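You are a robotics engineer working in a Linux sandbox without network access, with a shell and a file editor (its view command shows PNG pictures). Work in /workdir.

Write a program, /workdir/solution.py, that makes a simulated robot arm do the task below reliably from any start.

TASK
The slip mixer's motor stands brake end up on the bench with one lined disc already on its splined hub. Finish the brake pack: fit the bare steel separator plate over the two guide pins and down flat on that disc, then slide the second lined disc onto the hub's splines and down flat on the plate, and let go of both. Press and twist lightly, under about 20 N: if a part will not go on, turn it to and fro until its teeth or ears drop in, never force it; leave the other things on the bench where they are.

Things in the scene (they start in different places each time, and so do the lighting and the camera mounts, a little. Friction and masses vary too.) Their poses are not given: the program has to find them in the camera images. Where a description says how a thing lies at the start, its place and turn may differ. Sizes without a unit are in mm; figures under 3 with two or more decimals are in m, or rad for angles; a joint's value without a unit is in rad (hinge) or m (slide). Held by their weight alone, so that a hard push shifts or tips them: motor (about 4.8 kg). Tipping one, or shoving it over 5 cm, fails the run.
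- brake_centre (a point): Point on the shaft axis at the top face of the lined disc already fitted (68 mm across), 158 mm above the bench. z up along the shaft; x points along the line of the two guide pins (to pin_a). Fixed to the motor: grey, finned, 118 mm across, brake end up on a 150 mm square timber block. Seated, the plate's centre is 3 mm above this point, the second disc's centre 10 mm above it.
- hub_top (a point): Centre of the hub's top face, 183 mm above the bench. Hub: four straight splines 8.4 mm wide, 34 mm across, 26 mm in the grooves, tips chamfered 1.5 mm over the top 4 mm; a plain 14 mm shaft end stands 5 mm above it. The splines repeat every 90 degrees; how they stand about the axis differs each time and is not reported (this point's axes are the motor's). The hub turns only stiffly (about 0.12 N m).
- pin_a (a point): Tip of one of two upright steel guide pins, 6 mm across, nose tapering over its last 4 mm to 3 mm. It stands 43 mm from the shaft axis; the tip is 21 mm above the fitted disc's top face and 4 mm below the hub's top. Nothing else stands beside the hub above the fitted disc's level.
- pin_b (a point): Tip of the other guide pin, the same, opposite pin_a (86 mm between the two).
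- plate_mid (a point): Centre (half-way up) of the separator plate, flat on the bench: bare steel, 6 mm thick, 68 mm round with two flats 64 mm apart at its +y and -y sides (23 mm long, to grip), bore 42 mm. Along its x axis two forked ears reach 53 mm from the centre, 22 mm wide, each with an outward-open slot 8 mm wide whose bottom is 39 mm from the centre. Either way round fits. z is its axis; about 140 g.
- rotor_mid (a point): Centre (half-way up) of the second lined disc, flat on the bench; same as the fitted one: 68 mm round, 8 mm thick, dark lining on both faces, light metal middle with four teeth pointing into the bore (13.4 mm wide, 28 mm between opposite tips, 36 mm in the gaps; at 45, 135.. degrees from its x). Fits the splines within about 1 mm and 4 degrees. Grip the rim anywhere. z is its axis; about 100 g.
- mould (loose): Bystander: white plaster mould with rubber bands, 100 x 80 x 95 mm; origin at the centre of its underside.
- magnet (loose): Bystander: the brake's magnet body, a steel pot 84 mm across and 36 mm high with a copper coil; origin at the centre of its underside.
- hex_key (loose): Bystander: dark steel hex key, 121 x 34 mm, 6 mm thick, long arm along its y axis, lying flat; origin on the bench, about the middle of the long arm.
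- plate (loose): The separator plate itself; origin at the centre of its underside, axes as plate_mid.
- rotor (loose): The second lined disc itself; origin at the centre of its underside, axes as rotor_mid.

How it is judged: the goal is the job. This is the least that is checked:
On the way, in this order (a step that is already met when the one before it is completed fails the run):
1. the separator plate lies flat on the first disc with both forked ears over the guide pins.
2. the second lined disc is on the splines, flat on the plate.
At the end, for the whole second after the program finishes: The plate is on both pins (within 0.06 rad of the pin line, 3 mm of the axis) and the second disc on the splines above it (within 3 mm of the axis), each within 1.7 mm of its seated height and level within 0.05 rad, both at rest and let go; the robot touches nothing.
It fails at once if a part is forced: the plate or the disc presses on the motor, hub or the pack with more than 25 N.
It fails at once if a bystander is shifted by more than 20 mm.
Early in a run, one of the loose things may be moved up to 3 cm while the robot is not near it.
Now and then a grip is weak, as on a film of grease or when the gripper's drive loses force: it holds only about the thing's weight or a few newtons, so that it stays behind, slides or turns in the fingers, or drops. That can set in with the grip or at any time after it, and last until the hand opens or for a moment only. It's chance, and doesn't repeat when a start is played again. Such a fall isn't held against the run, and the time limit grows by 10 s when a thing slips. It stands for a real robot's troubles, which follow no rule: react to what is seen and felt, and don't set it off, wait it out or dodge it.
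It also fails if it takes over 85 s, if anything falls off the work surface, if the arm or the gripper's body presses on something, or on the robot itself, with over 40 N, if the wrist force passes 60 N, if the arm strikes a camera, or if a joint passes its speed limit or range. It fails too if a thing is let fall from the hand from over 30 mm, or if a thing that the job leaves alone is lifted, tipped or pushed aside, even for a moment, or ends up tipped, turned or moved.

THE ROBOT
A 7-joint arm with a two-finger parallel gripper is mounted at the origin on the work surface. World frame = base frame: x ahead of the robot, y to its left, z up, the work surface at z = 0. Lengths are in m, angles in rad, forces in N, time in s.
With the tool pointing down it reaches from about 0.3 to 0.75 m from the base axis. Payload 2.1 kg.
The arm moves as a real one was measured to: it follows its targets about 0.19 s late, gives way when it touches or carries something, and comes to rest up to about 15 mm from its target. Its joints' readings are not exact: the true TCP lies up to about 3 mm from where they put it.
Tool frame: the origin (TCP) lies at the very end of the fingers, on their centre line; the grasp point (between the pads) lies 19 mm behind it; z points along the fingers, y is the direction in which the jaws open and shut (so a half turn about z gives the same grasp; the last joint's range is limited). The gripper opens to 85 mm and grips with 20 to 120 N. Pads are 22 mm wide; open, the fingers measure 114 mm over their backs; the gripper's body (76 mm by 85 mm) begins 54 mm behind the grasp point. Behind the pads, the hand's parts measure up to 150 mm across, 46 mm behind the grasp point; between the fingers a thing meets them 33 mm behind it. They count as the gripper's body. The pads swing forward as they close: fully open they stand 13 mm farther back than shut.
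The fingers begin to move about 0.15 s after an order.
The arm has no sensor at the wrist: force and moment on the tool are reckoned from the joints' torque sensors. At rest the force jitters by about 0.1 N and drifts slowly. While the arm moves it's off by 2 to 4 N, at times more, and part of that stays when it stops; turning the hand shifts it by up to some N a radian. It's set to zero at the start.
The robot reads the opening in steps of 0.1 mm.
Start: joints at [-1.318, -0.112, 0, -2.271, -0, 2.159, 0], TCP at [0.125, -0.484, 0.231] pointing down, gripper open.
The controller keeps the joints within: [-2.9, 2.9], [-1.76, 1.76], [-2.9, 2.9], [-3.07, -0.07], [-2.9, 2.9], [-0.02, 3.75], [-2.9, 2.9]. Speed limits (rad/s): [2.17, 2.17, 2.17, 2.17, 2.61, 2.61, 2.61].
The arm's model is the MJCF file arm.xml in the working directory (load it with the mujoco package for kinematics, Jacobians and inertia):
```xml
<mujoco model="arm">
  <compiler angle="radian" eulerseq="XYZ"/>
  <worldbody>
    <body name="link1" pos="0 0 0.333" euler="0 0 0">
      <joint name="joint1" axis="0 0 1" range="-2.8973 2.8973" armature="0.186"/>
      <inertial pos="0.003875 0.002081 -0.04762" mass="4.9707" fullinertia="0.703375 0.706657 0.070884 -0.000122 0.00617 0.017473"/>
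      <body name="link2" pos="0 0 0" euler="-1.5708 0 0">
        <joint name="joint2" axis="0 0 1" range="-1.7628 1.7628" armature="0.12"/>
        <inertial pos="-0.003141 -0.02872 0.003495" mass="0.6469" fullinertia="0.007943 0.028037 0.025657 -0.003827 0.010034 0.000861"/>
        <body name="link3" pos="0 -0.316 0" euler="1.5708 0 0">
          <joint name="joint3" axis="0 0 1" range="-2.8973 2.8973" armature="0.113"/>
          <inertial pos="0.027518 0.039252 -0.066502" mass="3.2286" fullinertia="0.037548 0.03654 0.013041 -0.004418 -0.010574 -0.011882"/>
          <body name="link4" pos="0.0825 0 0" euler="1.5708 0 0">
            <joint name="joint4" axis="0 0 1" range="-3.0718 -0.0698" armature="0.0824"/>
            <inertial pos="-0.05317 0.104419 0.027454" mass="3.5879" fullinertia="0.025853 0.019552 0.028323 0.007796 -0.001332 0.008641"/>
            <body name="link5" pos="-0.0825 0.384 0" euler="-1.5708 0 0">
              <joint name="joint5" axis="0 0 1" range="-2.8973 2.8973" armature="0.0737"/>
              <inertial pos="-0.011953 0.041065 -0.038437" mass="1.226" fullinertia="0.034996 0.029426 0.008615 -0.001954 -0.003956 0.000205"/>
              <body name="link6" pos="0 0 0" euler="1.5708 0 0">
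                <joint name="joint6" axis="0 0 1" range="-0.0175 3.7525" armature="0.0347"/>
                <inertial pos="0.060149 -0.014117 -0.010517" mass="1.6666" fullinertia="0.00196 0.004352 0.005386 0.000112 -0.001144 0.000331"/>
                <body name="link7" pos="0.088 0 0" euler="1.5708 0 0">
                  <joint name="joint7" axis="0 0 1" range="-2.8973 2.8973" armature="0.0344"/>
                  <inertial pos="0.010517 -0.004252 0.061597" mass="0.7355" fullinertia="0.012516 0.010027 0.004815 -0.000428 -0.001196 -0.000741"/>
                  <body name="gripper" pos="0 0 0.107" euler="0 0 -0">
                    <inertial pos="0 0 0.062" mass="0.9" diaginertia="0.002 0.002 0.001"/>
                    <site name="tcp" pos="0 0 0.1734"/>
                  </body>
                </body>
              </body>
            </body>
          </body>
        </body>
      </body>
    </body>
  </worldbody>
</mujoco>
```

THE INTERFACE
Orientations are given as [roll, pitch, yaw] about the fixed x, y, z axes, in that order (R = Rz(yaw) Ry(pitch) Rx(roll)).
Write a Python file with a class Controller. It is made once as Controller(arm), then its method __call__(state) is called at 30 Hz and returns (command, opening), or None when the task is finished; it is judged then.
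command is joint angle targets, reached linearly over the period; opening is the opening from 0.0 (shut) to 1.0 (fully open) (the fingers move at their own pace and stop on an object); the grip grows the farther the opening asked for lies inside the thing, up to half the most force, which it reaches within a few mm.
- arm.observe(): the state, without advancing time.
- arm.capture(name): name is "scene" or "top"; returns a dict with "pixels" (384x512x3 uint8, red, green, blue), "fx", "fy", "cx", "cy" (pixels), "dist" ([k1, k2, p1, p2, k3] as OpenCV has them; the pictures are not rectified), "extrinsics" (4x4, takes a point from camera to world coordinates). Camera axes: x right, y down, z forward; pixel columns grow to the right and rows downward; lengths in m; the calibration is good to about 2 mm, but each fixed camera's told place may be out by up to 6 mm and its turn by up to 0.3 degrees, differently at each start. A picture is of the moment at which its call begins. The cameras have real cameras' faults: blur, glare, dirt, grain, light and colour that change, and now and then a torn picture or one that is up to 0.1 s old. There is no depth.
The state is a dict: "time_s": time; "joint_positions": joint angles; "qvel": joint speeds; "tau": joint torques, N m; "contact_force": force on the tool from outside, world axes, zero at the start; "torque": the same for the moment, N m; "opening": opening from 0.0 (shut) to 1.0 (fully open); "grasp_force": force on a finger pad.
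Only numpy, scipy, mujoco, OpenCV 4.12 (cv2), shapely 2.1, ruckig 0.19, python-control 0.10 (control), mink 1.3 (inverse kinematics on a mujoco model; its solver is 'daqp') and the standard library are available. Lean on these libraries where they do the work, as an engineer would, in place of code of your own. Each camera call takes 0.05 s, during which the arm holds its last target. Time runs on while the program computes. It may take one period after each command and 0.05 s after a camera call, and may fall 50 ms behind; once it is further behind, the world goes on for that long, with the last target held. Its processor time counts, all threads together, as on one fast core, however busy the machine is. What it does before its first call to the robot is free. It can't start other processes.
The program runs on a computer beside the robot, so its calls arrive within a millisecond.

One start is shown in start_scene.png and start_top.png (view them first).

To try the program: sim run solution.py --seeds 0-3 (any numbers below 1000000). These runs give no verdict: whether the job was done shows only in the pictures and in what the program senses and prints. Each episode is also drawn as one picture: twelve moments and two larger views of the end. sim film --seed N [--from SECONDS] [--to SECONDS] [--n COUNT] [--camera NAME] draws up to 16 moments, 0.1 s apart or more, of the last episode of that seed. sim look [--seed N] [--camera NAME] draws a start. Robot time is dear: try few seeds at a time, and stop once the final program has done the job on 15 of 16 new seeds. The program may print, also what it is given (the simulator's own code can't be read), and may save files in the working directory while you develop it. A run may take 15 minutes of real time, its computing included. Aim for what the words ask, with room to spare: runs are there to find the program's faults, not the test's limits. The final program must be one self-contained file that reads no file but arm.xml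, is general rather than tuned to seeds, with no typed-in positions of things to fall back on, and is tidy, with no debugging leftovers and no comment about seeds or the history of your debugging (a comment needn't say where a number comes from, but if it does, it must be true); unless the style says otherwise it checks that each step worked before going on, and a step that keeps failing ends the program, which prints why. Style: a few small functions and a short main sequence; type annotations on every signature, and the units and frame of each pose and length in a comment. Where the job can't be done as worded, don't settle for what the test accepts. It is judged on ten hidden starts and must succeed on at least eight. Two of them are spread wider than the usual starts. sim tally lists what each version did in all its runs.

View /workdir/start_scene.png

View /workdir/start_top.png

```bash
cd /workdir; ls -la; sim --help; sim run --help; sim look --help; sim film --help; nproc; python -V
```

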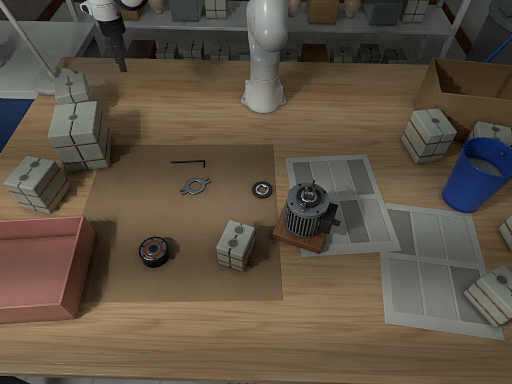

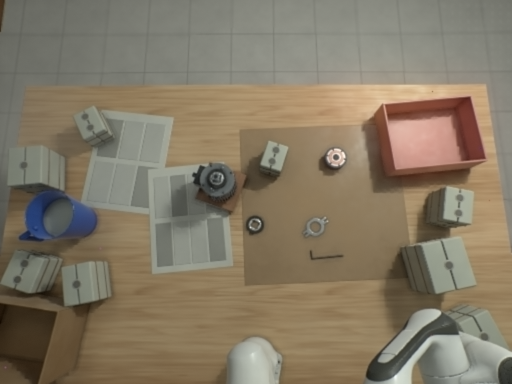

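```text
total 484
drwxr-xr-x  3 agent agent   4096 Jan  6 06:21 .
drwxr-xr-x 23 root  root    4096 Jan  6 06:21 ..
-rw-r--r--  1 agent agent   2533 Jan  1  1970 arm.xml
drwxr-xr-x  2 agent agent   4096 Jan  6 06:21 pics
-rw-r--r--  1 agent agent 285414 Jan  1  1970 start_scene.png
-rw-r--r--  1 agent agent 191343 Jan  1  1970 start_top.png
usage: sim [-h] {run,look,film,tally} ...

positional arguments:
  {run,look,film,tally}

options:
  -h, --help            show this help message and exit
usage: sim run [-h] [--seeds SEEDS] [--film] program

positional arguments:
  program

options:
  -h, --help     show this help message and exit
  --seeds SEEDS
  --film
usage: sim look [-h] [--seed SEED] [--camera CAMERA]

options:
  -h, --help       show this help message and exit
  --seed SEED
  --camera CAMERA
usage: sim film [-h] [--seed SEED] [--from START] [--to STOP] [--n N]
                [--camera CAMERA]

options:
  -h, --help       show this help message and exit
  --seed SEED
  --from START
  --to STOP
  --n N
  --camera CAMERA
4
Python 3.13.15
```

```bash
cd /workdir; mkdir -p dev data; cat > dev/grab.py <<'E'
import numpy as np, pickle, time, os, glob
class Controller:
    def __init__(s, arm): s.arm=arm
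    def __call__(s, st):
        d={'top':[], 'scene':[], 'st':st}
        for i in range(8):
            for n in ('top','scene'): d[n].append(s.arm.capture(n))
        k=len(glob.glob('/workdir/data/g*.pkl'))
        pickle.dump(d,open(f'/workdir/data/g{k}.pkl','wb'))
        print(k, st)
        for n in ('top','scene'): print({a:b for a,b in d[n][0].items() if a!='pixels'})
        return None
E
time sim run dev/grab.py --seeds 0-0; ls pics data; sim tally; pip list 2>/dev/null
```

```text
seed 0: ran (2.1 s)
  peaks (forces smoothed over 0.04 s; joint_speed as a share of its limit): {'wrist_N': 0.07, 'joint_speed': 0.0}
  printed:
    0 {'time_s': 0.0, 'joint_positions': array([-1.31800231e+00, -1.09957224e-01,  4.05243985e-06, -2.27069011e+00,
           -1.68657624e-07,  2.15911537e+00,  3.98386245e-06]), 'qvel': array([-0.0011145 , -0.00111428, -0.00082723, -0.00046077,  0.00059203,
            0.0019639 ,  0.00018445]), 'tau': array([ -0.06252739, -26.30355915,  -0.08075977,  22.62760542,
             0.57675797,   2.50457178,   0.08089113]), 'contact_force': array([0., 0., 0.]), 'torque': array([-0.00326239, -0.00211023, -0.00490715]), 'grasp_force': 0.0, 'opening': 1.000046838407494}
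    {'fx': 340.576, 'fy': 340.576, 'cx': 255.5, 'cy': 191.5, 'dist': array([-0.05,  0.06,  0.  ,  0.  ,  0.  ]), 'extrinsics': array([[-0.02464275, -0.97547609,  0.21872159,  0.33939404],
           [-0.9996937 ,  0.02454707, -0.00315524, -0.02532232],
           [-0.00229111, -0.21873235, -0.97578221,  1.24203235],
           [ 0.        ,  0.        ,  0.        ,  1.        ]])}
    {'fx': 366.2026666666667, 'fy': 366.2026666666667, 'cx': 255.5, 'cy': 191.5, 'dist': array([-0.,  0.,  0.,  0.,  0.]), 'extrinsics': array([[-0.04603302,  0.80424499, -0.59251242,  1.21664781],
           [ 0.9989223 ,  0.04058349, -0.02252163,  0.01174096],
           [ 0.00593331, -0.5929106 , -0.80524643,  0.99306331],
           [ 0.        ,  0.        ,  0.        ,  1.        ]])}
1 run
data:
g0.pkl

pics:
version 1, dev/grab.py: 1 runs, on seeds 0; peak wrist force 0 N, highest fall 0 mm, largest shift of a thing to be left alone 0 mm
The program as it stands hasn't run.

real	0m17.832s
user	0m0.075s
sys	0m0.013s
```

```bash
cd /workdir; for s in 1 2 3; do sim look --seed $s; done; sim look --seed 1 --camera top; sim look --seed 1 --camera foo; ls pics; cat > dev/v0.py <<'E'
import pickle,cv2,numpy as np
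d=pickle.load(open('data/g0.pkl','rb'))
for n,box in (('top',(180,130,360,270)),('scene',(160,140,350,280))):
    a=np.mean([c['pixels'] for c in d[n]],0)
    x0,y0,x1,y1=box
    o=[cv2.resize(i[y0:y1,x0:x1,::-1].astype(np.uint8),None,fx=6,fy=6,interpolation=cv2.INTER_CUBIC) for i in (d[n][0]['pixels'],a)]
    cv2.imwrite(f'data/{n}.png',np.vstack(o))
    print([c['pixels'].mean((0,1)).round(1) for c in d[n]], np.std([c['pixels'] for c in d[n]],0).mean())
E
python dev/v0.py
```

View /workdir/data/top.png

View /workdir/data/scene.png

```text
picture: /workdir/pics/look_1.png
picture: /workdir/pics/look_2.png
picture: /workdir/pics/look_3.png
picture: /workdir/pics/look_4.png
look_1.png
look_2.png
look_3.png
look_4.png
[array([124.7, 121.2, 110.6]), array([125.7, 122.2, 111.5]), array([125.7, 122.2, 111.5]), array([125.7, 122.2, 111.5]), array([125.7, 122.2, 111.5]), array([126.6, 123. , 112.3]), array([125.7, 122.2, 111.5]), array([125.7, 122.2, 111.5])] 0.6116991276671262
[array([145.1, 125.3, 106.1]), array([147.1, 127.2, 107.8]), array([145.9, 126. , 106.7]), array([150.3, 129.8, 110.1]), array([139.3, 120. , 101.5]), array([144.3, 124.5, 105.4]), array([149.4, 129.3, 109.6]), array([146.7, 126.8, 107.4])] 10.310476317242694
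refused: cameras: scene, top
```

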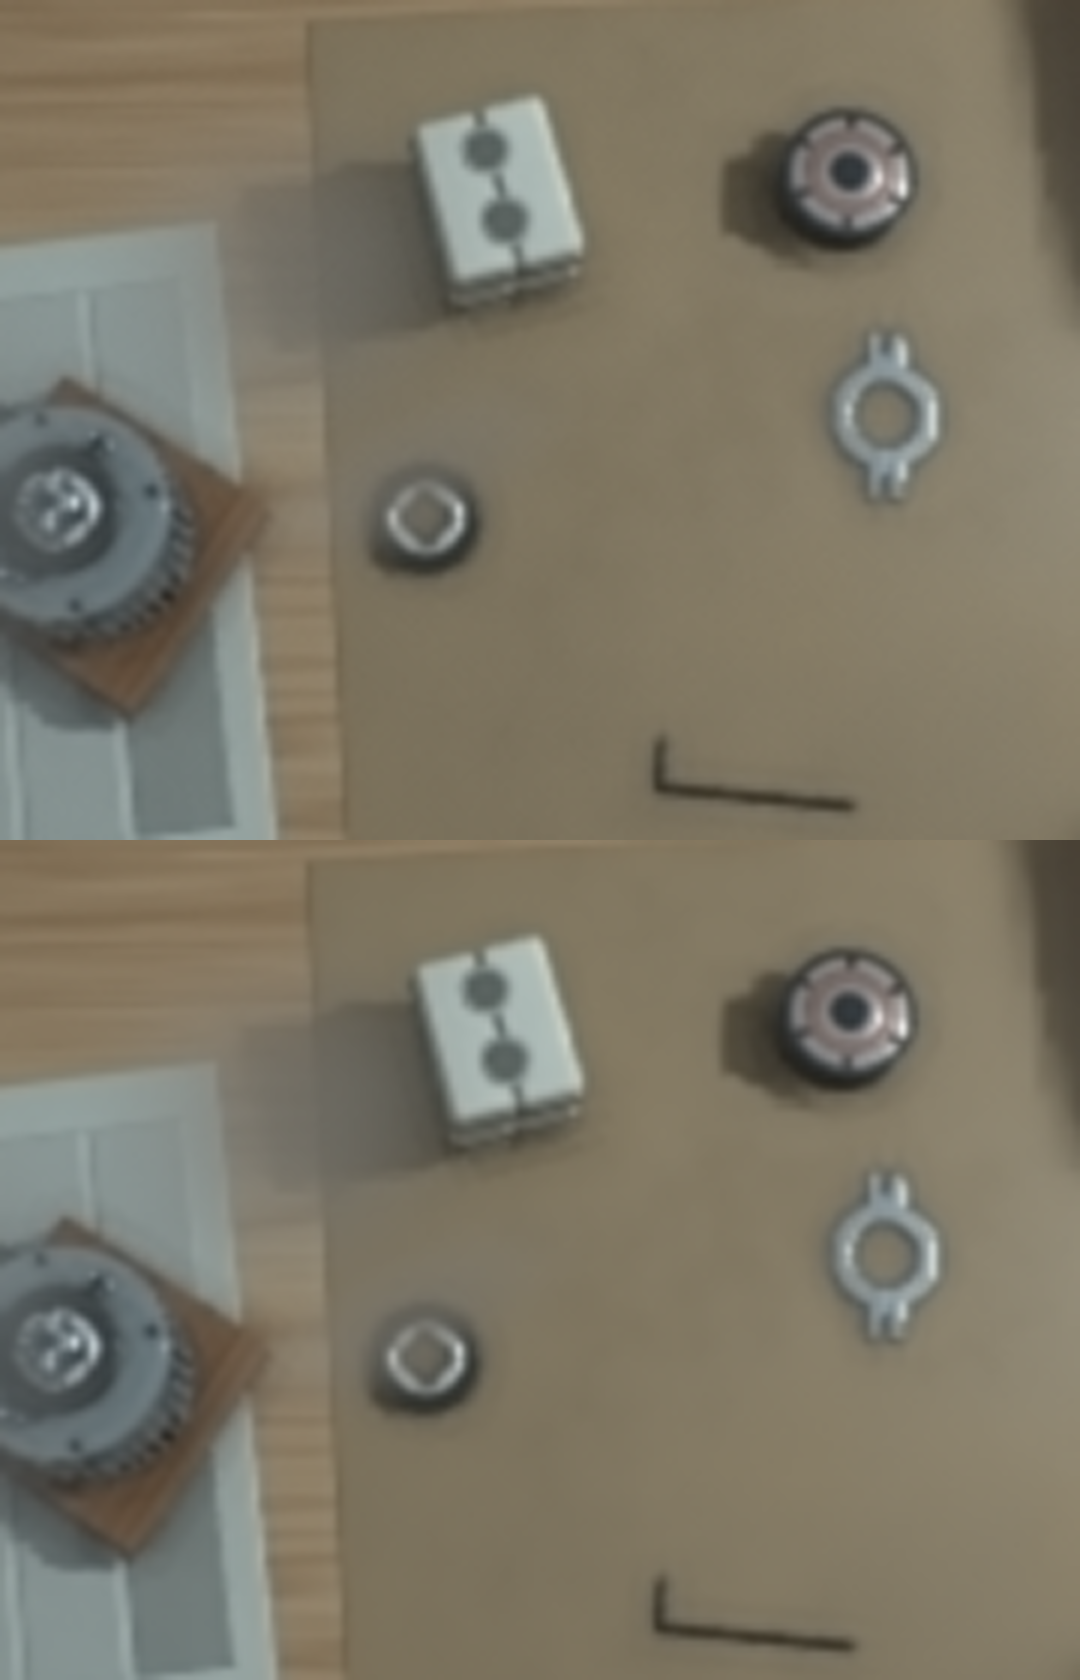

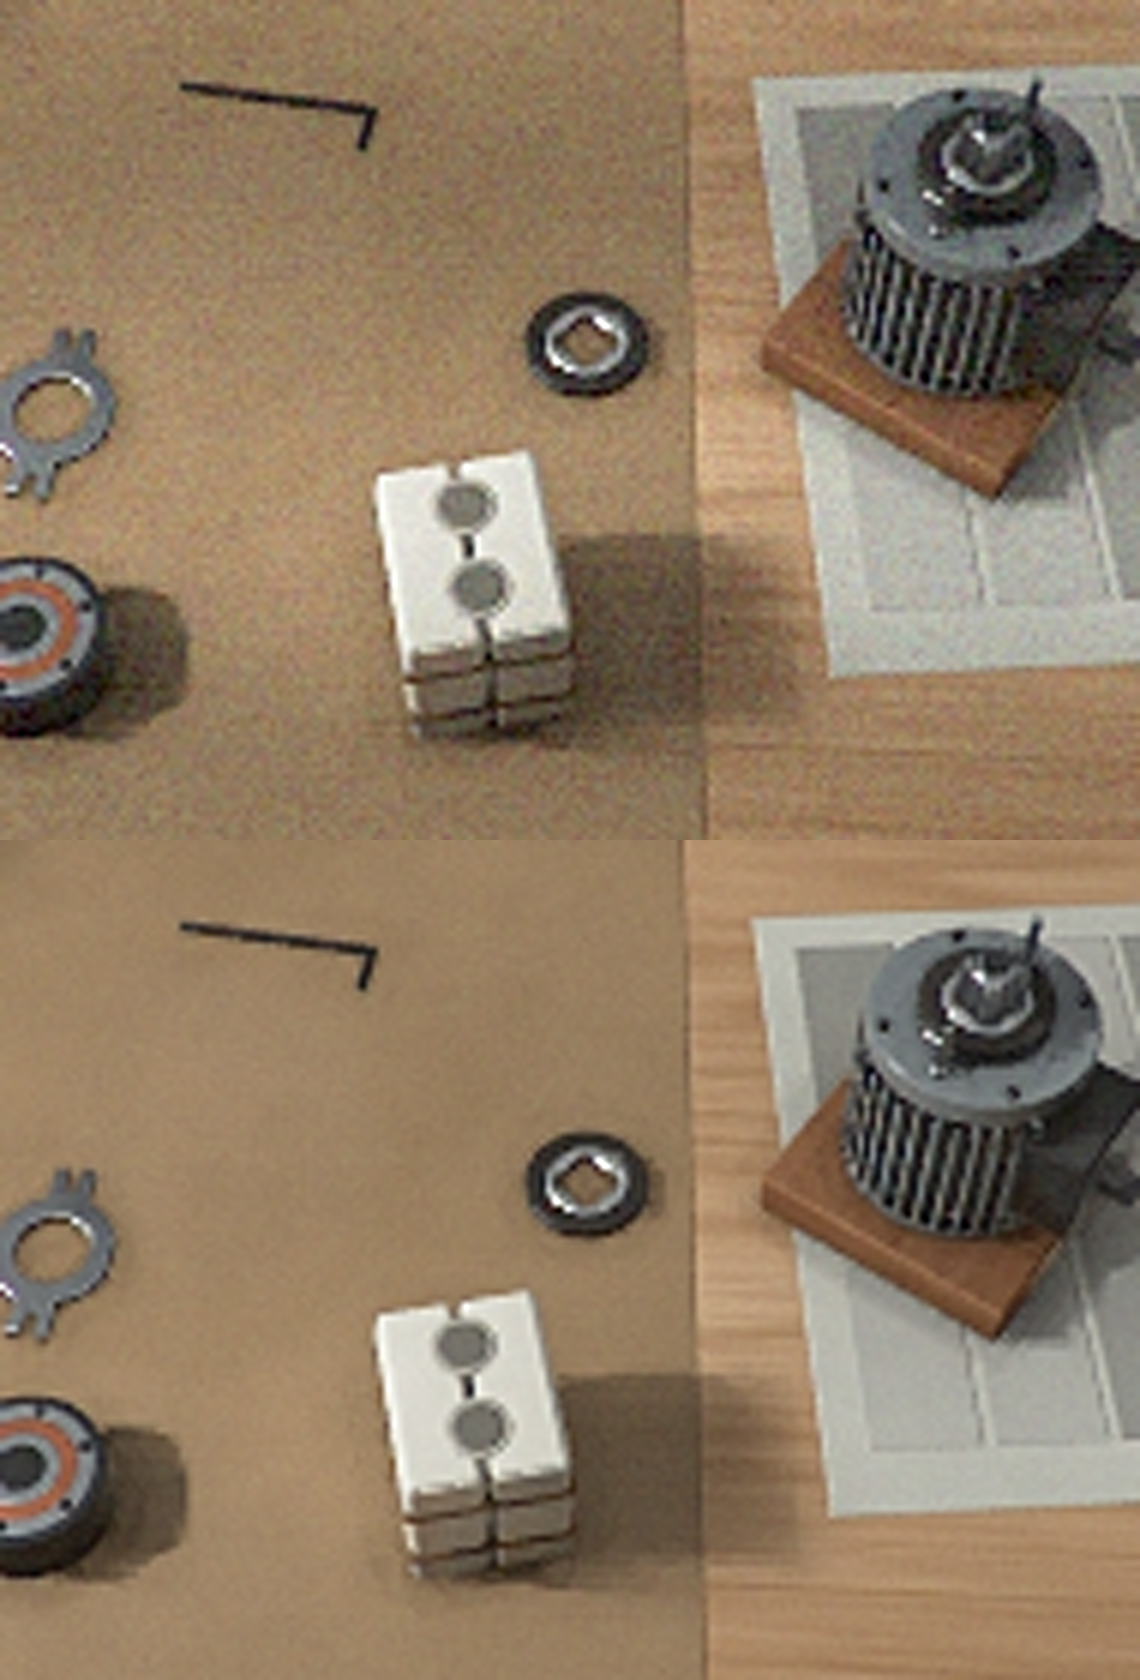

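```bash
cd /workdir; python -c "
import cv2,numpy as np
a=[cv2.imread(f'pics/look_{i}.png') for i in (1,2,3,4)]
print([x.shape for x in a])
"
```

View /workdir/pics/look_1.png

View /workdir/pics/look_2.png

```text
[(384, 512, 3), (384, 512, 3), (384, 512, 3), (384, 512, 3)]
```

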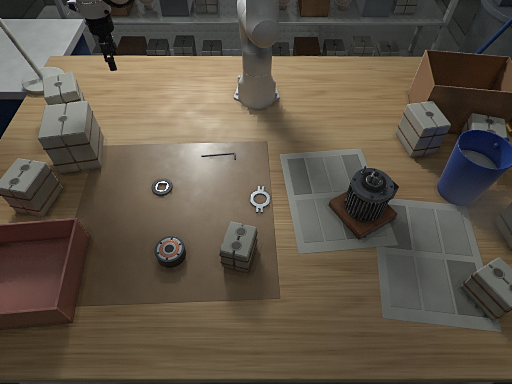

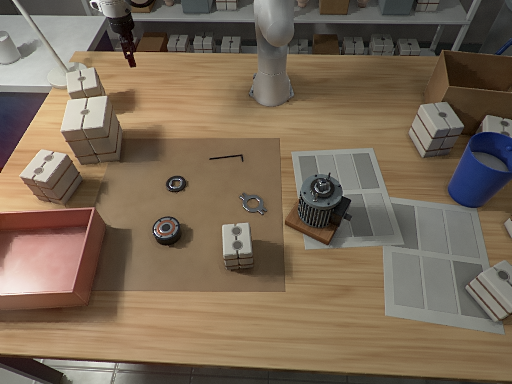

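```bash
cd /workdir; cat > dev/grab.py <<'E'
import numpy as np, pickle, time, os, glob
class Controller:
    def __init__(s, arm): s.arm=arm
    def __call__(s, st):
        d={'top':[], 'scene':[], 'st':st}
        for i in range(5):
            for n in ('top','scene'): d[n].append(s.arm.capture(n))
        key=d['top'][0]['extrinsics'][0,3]
        pickle.dump(d,open(f'/workdir/data/k{key:.6f}.pkl','wb'))
        print(f'KEY k{key:.6f}')
        return None
E
time sim run dev/grab.py --seeds 1-19 > data/log.txt; python - <<'E'
import re,os
t=open('/workdir/data/log.txt').read()
for s,k in re.findall(r'seed (\d+):.*?KEY (\S+)',t,re.S): os.rename(f'/workdir/data/{k}.pkl',f'/workdir/data/g{s}.pkl')
E
head -8 data/log.txt; ls data
```

```text
seed 1: ran (1.8 s)
  peaks (forces smoothed over 0.04 s; joint_speed as a share of its limit): {'wrist_N': 0.07, 'joint_speed': 0.0}
  printed:
    KEY k0.321888
seed 2: ran (1.8 s)
  peaks (forces smoothed over 0.04 s; joint_speed as a share of its limit): {'wrist_N': 0.07, 'joint_speed': 0.0}
  printed:
    KEY k0.333317
g0.pkl
g1.pkl
g10.pkl
g11.pkl
g12.pkl
g13.pkl
g14.pkl
g15.pkl
g16.pkl
g17.pkl
g18.pkl
g19.pkl
g2.pkl
g3.pkl
g4.pkl
g5.pkl
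g6.pkl
g7.pkl
g8.pkl
g9.pkl
log.txt
scene.png
top.png

real	1m39.143s
user	0m0.077s
sys	0m0.030s
```

```bash
cd /workdir; cat > dev/common.py <<'E'
import pickle,cv2,numpy as np
def load(s):
    d=pickle.load(open(f'/workdir/data/g{s}.pkl','rb'))
    o={}
    for n in ('top','scene'):
        c=dict(d[n][0]); c['img']=np.median([x['pixels'] for x in d[n]],0).astype(np.float32); c['frames']=d[n]; o[n]=c
    return o
def proj(c,P):
    E=c['extrinsics']; p=(P-E[:3,3])@E[:3,:3]; x=p[...,0]/p[...,2]; y=p[...,1]/p[...,2]
    r=x*x+y*y; k=c['dist']; g=1+k[0]*r+k[1]*r*r+k[4]*r**3
    return np.stack([c['fx']*x*g+c['cx'],c['fy']*y*g+c['cy']],-1)
def ortho(c,x0,x1,y0,y1,z,res):
    xs=np.arange(x0,x1,res); ys=np.arange(y0,y1,res)
    X,Y=np.meshgrid(xs,ys,indexing='ij')
    uv=proj(c,np.stack([X,Y,0*X+z],-1)).astype(np.float32)
    return cv2.remap(c['img'],uv[...,0],uv[...,1],cv2.INTER_CUBIC)
def save(n,im): cv2.imwrite(n,np.clip(im,0,255).astype(np.uint8)[...,::-1])
E
cat > dev/v1.py <<'E'
from common import *
for n in ('top','scene'):
    t=[]
    for s in range(20):
        c=load(s)[n]; im=ortho(c,.2,.8,-.5,.5,0,.002); im=np.ascontiguousarray(im); cv2.putText(im,str(s),(5,20),0,.7,(255,0,0),2); t.append(im)
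        print(n,s,c['extrinsics'][:3,3].round(3),c['fx'],c['dist'][:2])
    save(f'data/{n}.png',np.vstack([np.hstack(t[i:i+4]) for i in range(0,20,4)]))
E
python dev/v1.py
```

View /workdir/data/top.png

View /workdir/data/scene.png

```text
top 0 [ 0.339 -0.025  1.242] 340.576 [-0.05  0.06]
top 1 [ 0.322 -0.015  1.263] 340.576 [-0.05  0.06]
top 2 [0.333 0.002 1.268] 340.576 [-0.05  0.06]
top 3 [ 0.346 -0.015  1.269] 340.576 [-0.05  0.06]
top 4 [ 0.323 -0.028  1.266] 340.576 [-0.05  0.06]
top 5 [ 0.332 -0.003  1.254] 340.576 [-0.05  0.06]
top 6 [ 0.359 -0.029  1.257] 340.576 [-0.05  0.06]
top 7 [ 0.319 -0.024  1.247] 340.576 [-0.05  0.06]
top 8 [ 0.354 -0.006  1.259] 340.576 [-0.05  0.06]
top 9 [ 0.332 -0.015  1.268] 340.576 [-0.05  0.06]
top 10 [ 0.359 -0.024  1.273] 340.576 [-0.05  0.06]
top 11 [ 0.329 -0.023  1.274] 340.576 [-0.05  0.06]
top 12 [ 0.341 -0.008  1.256] 340.576 [-0.05  0.06]
top 13 [ 0.356 -0.018  1.27 ] 340.576 [-0.05  0.06]
top 14 [ 0.353 -0.015  1.261] 340.576 [-0.05  0.06]
top 15 [ 0.329 -0.011  1.268] 340.576 [-0.05  0.06]
top 16 [ 0.333 -0.037  1.265] 340.576 [-0.05  0.06]
top 17 [ 0.36  -0.003  1.253] 340.576 [-0.05  0.06]
top 18 [ 0.343 -0.032  1.266] 340.576 [-0.05  0.06]
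top 19 [ 0.355 -0.022  1.262] 340.576 [-0.05  0.06]
scene 0 [1.217 0.012 0.993] 366.2026666666667 [-0.  0.]
scene 1 [ 1.219 -0.01   0.955] 366.2026666666667 [-0.  0.]
scene 2 [1.236 0.018 0.979] 366.2026666666667 [-0.  0.]
scene 3 [1.235 0.002 0.98 ] 366.2026666666667 [-0.  0.]
scene 4 [1.233 0.028 0.98 ] 366.2026666666667 [-0.  0.]
scene 5 [ 1.223 -0.     0.979] 366.2026666666667 [-0.  0.]
scene 6 [1.218 0.006 0.986] 366.2026666666667 [-0.  0.]
scene 7 [ 1.211 -0.005  0.954] 366.2026666666667 [-0.  0.]
scene 8 [1.25  0.011 0.954] 366.2026666666667 [-0.  0.]
scene 9 [1.224 0.019 0.966] 366.2026666666667 [-0.  0.]
scene 10 [1.22  0.017 0.977] 366.2026666666667 [-0.  0.]
scene 11 [1.211 0.028 0.978] 366.2026666666667 [-0.  0.]
scene 12 [1.223 0.018 0.989] 366.2026666666667 [-0.  0.]
scene 13 [1.241 0.013 0.982] 366.2026666666667 [-0.  0.]
scene 14 [1.235e+00 1.000e-03 9.720e-01] 366.2026666666667 [-0.  0.]
scene 15 [ 1.219 -0.013  0.965] 366.2026666666667 [-0.  0.]
scene 16 [1.241 0.008 0.965] 366.2026666666667 [-0.  0.]
scene 17 [ 1.23  -0.003  0.978] 366.2026666666667 [-0.  0.]
scene 18 [1.229 0.015 0.959] 366.2026666666667 [-0.  0.]
scene 19 [1.245 0.006 0.969] 366.2026666666667 [-0.  0.]
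```

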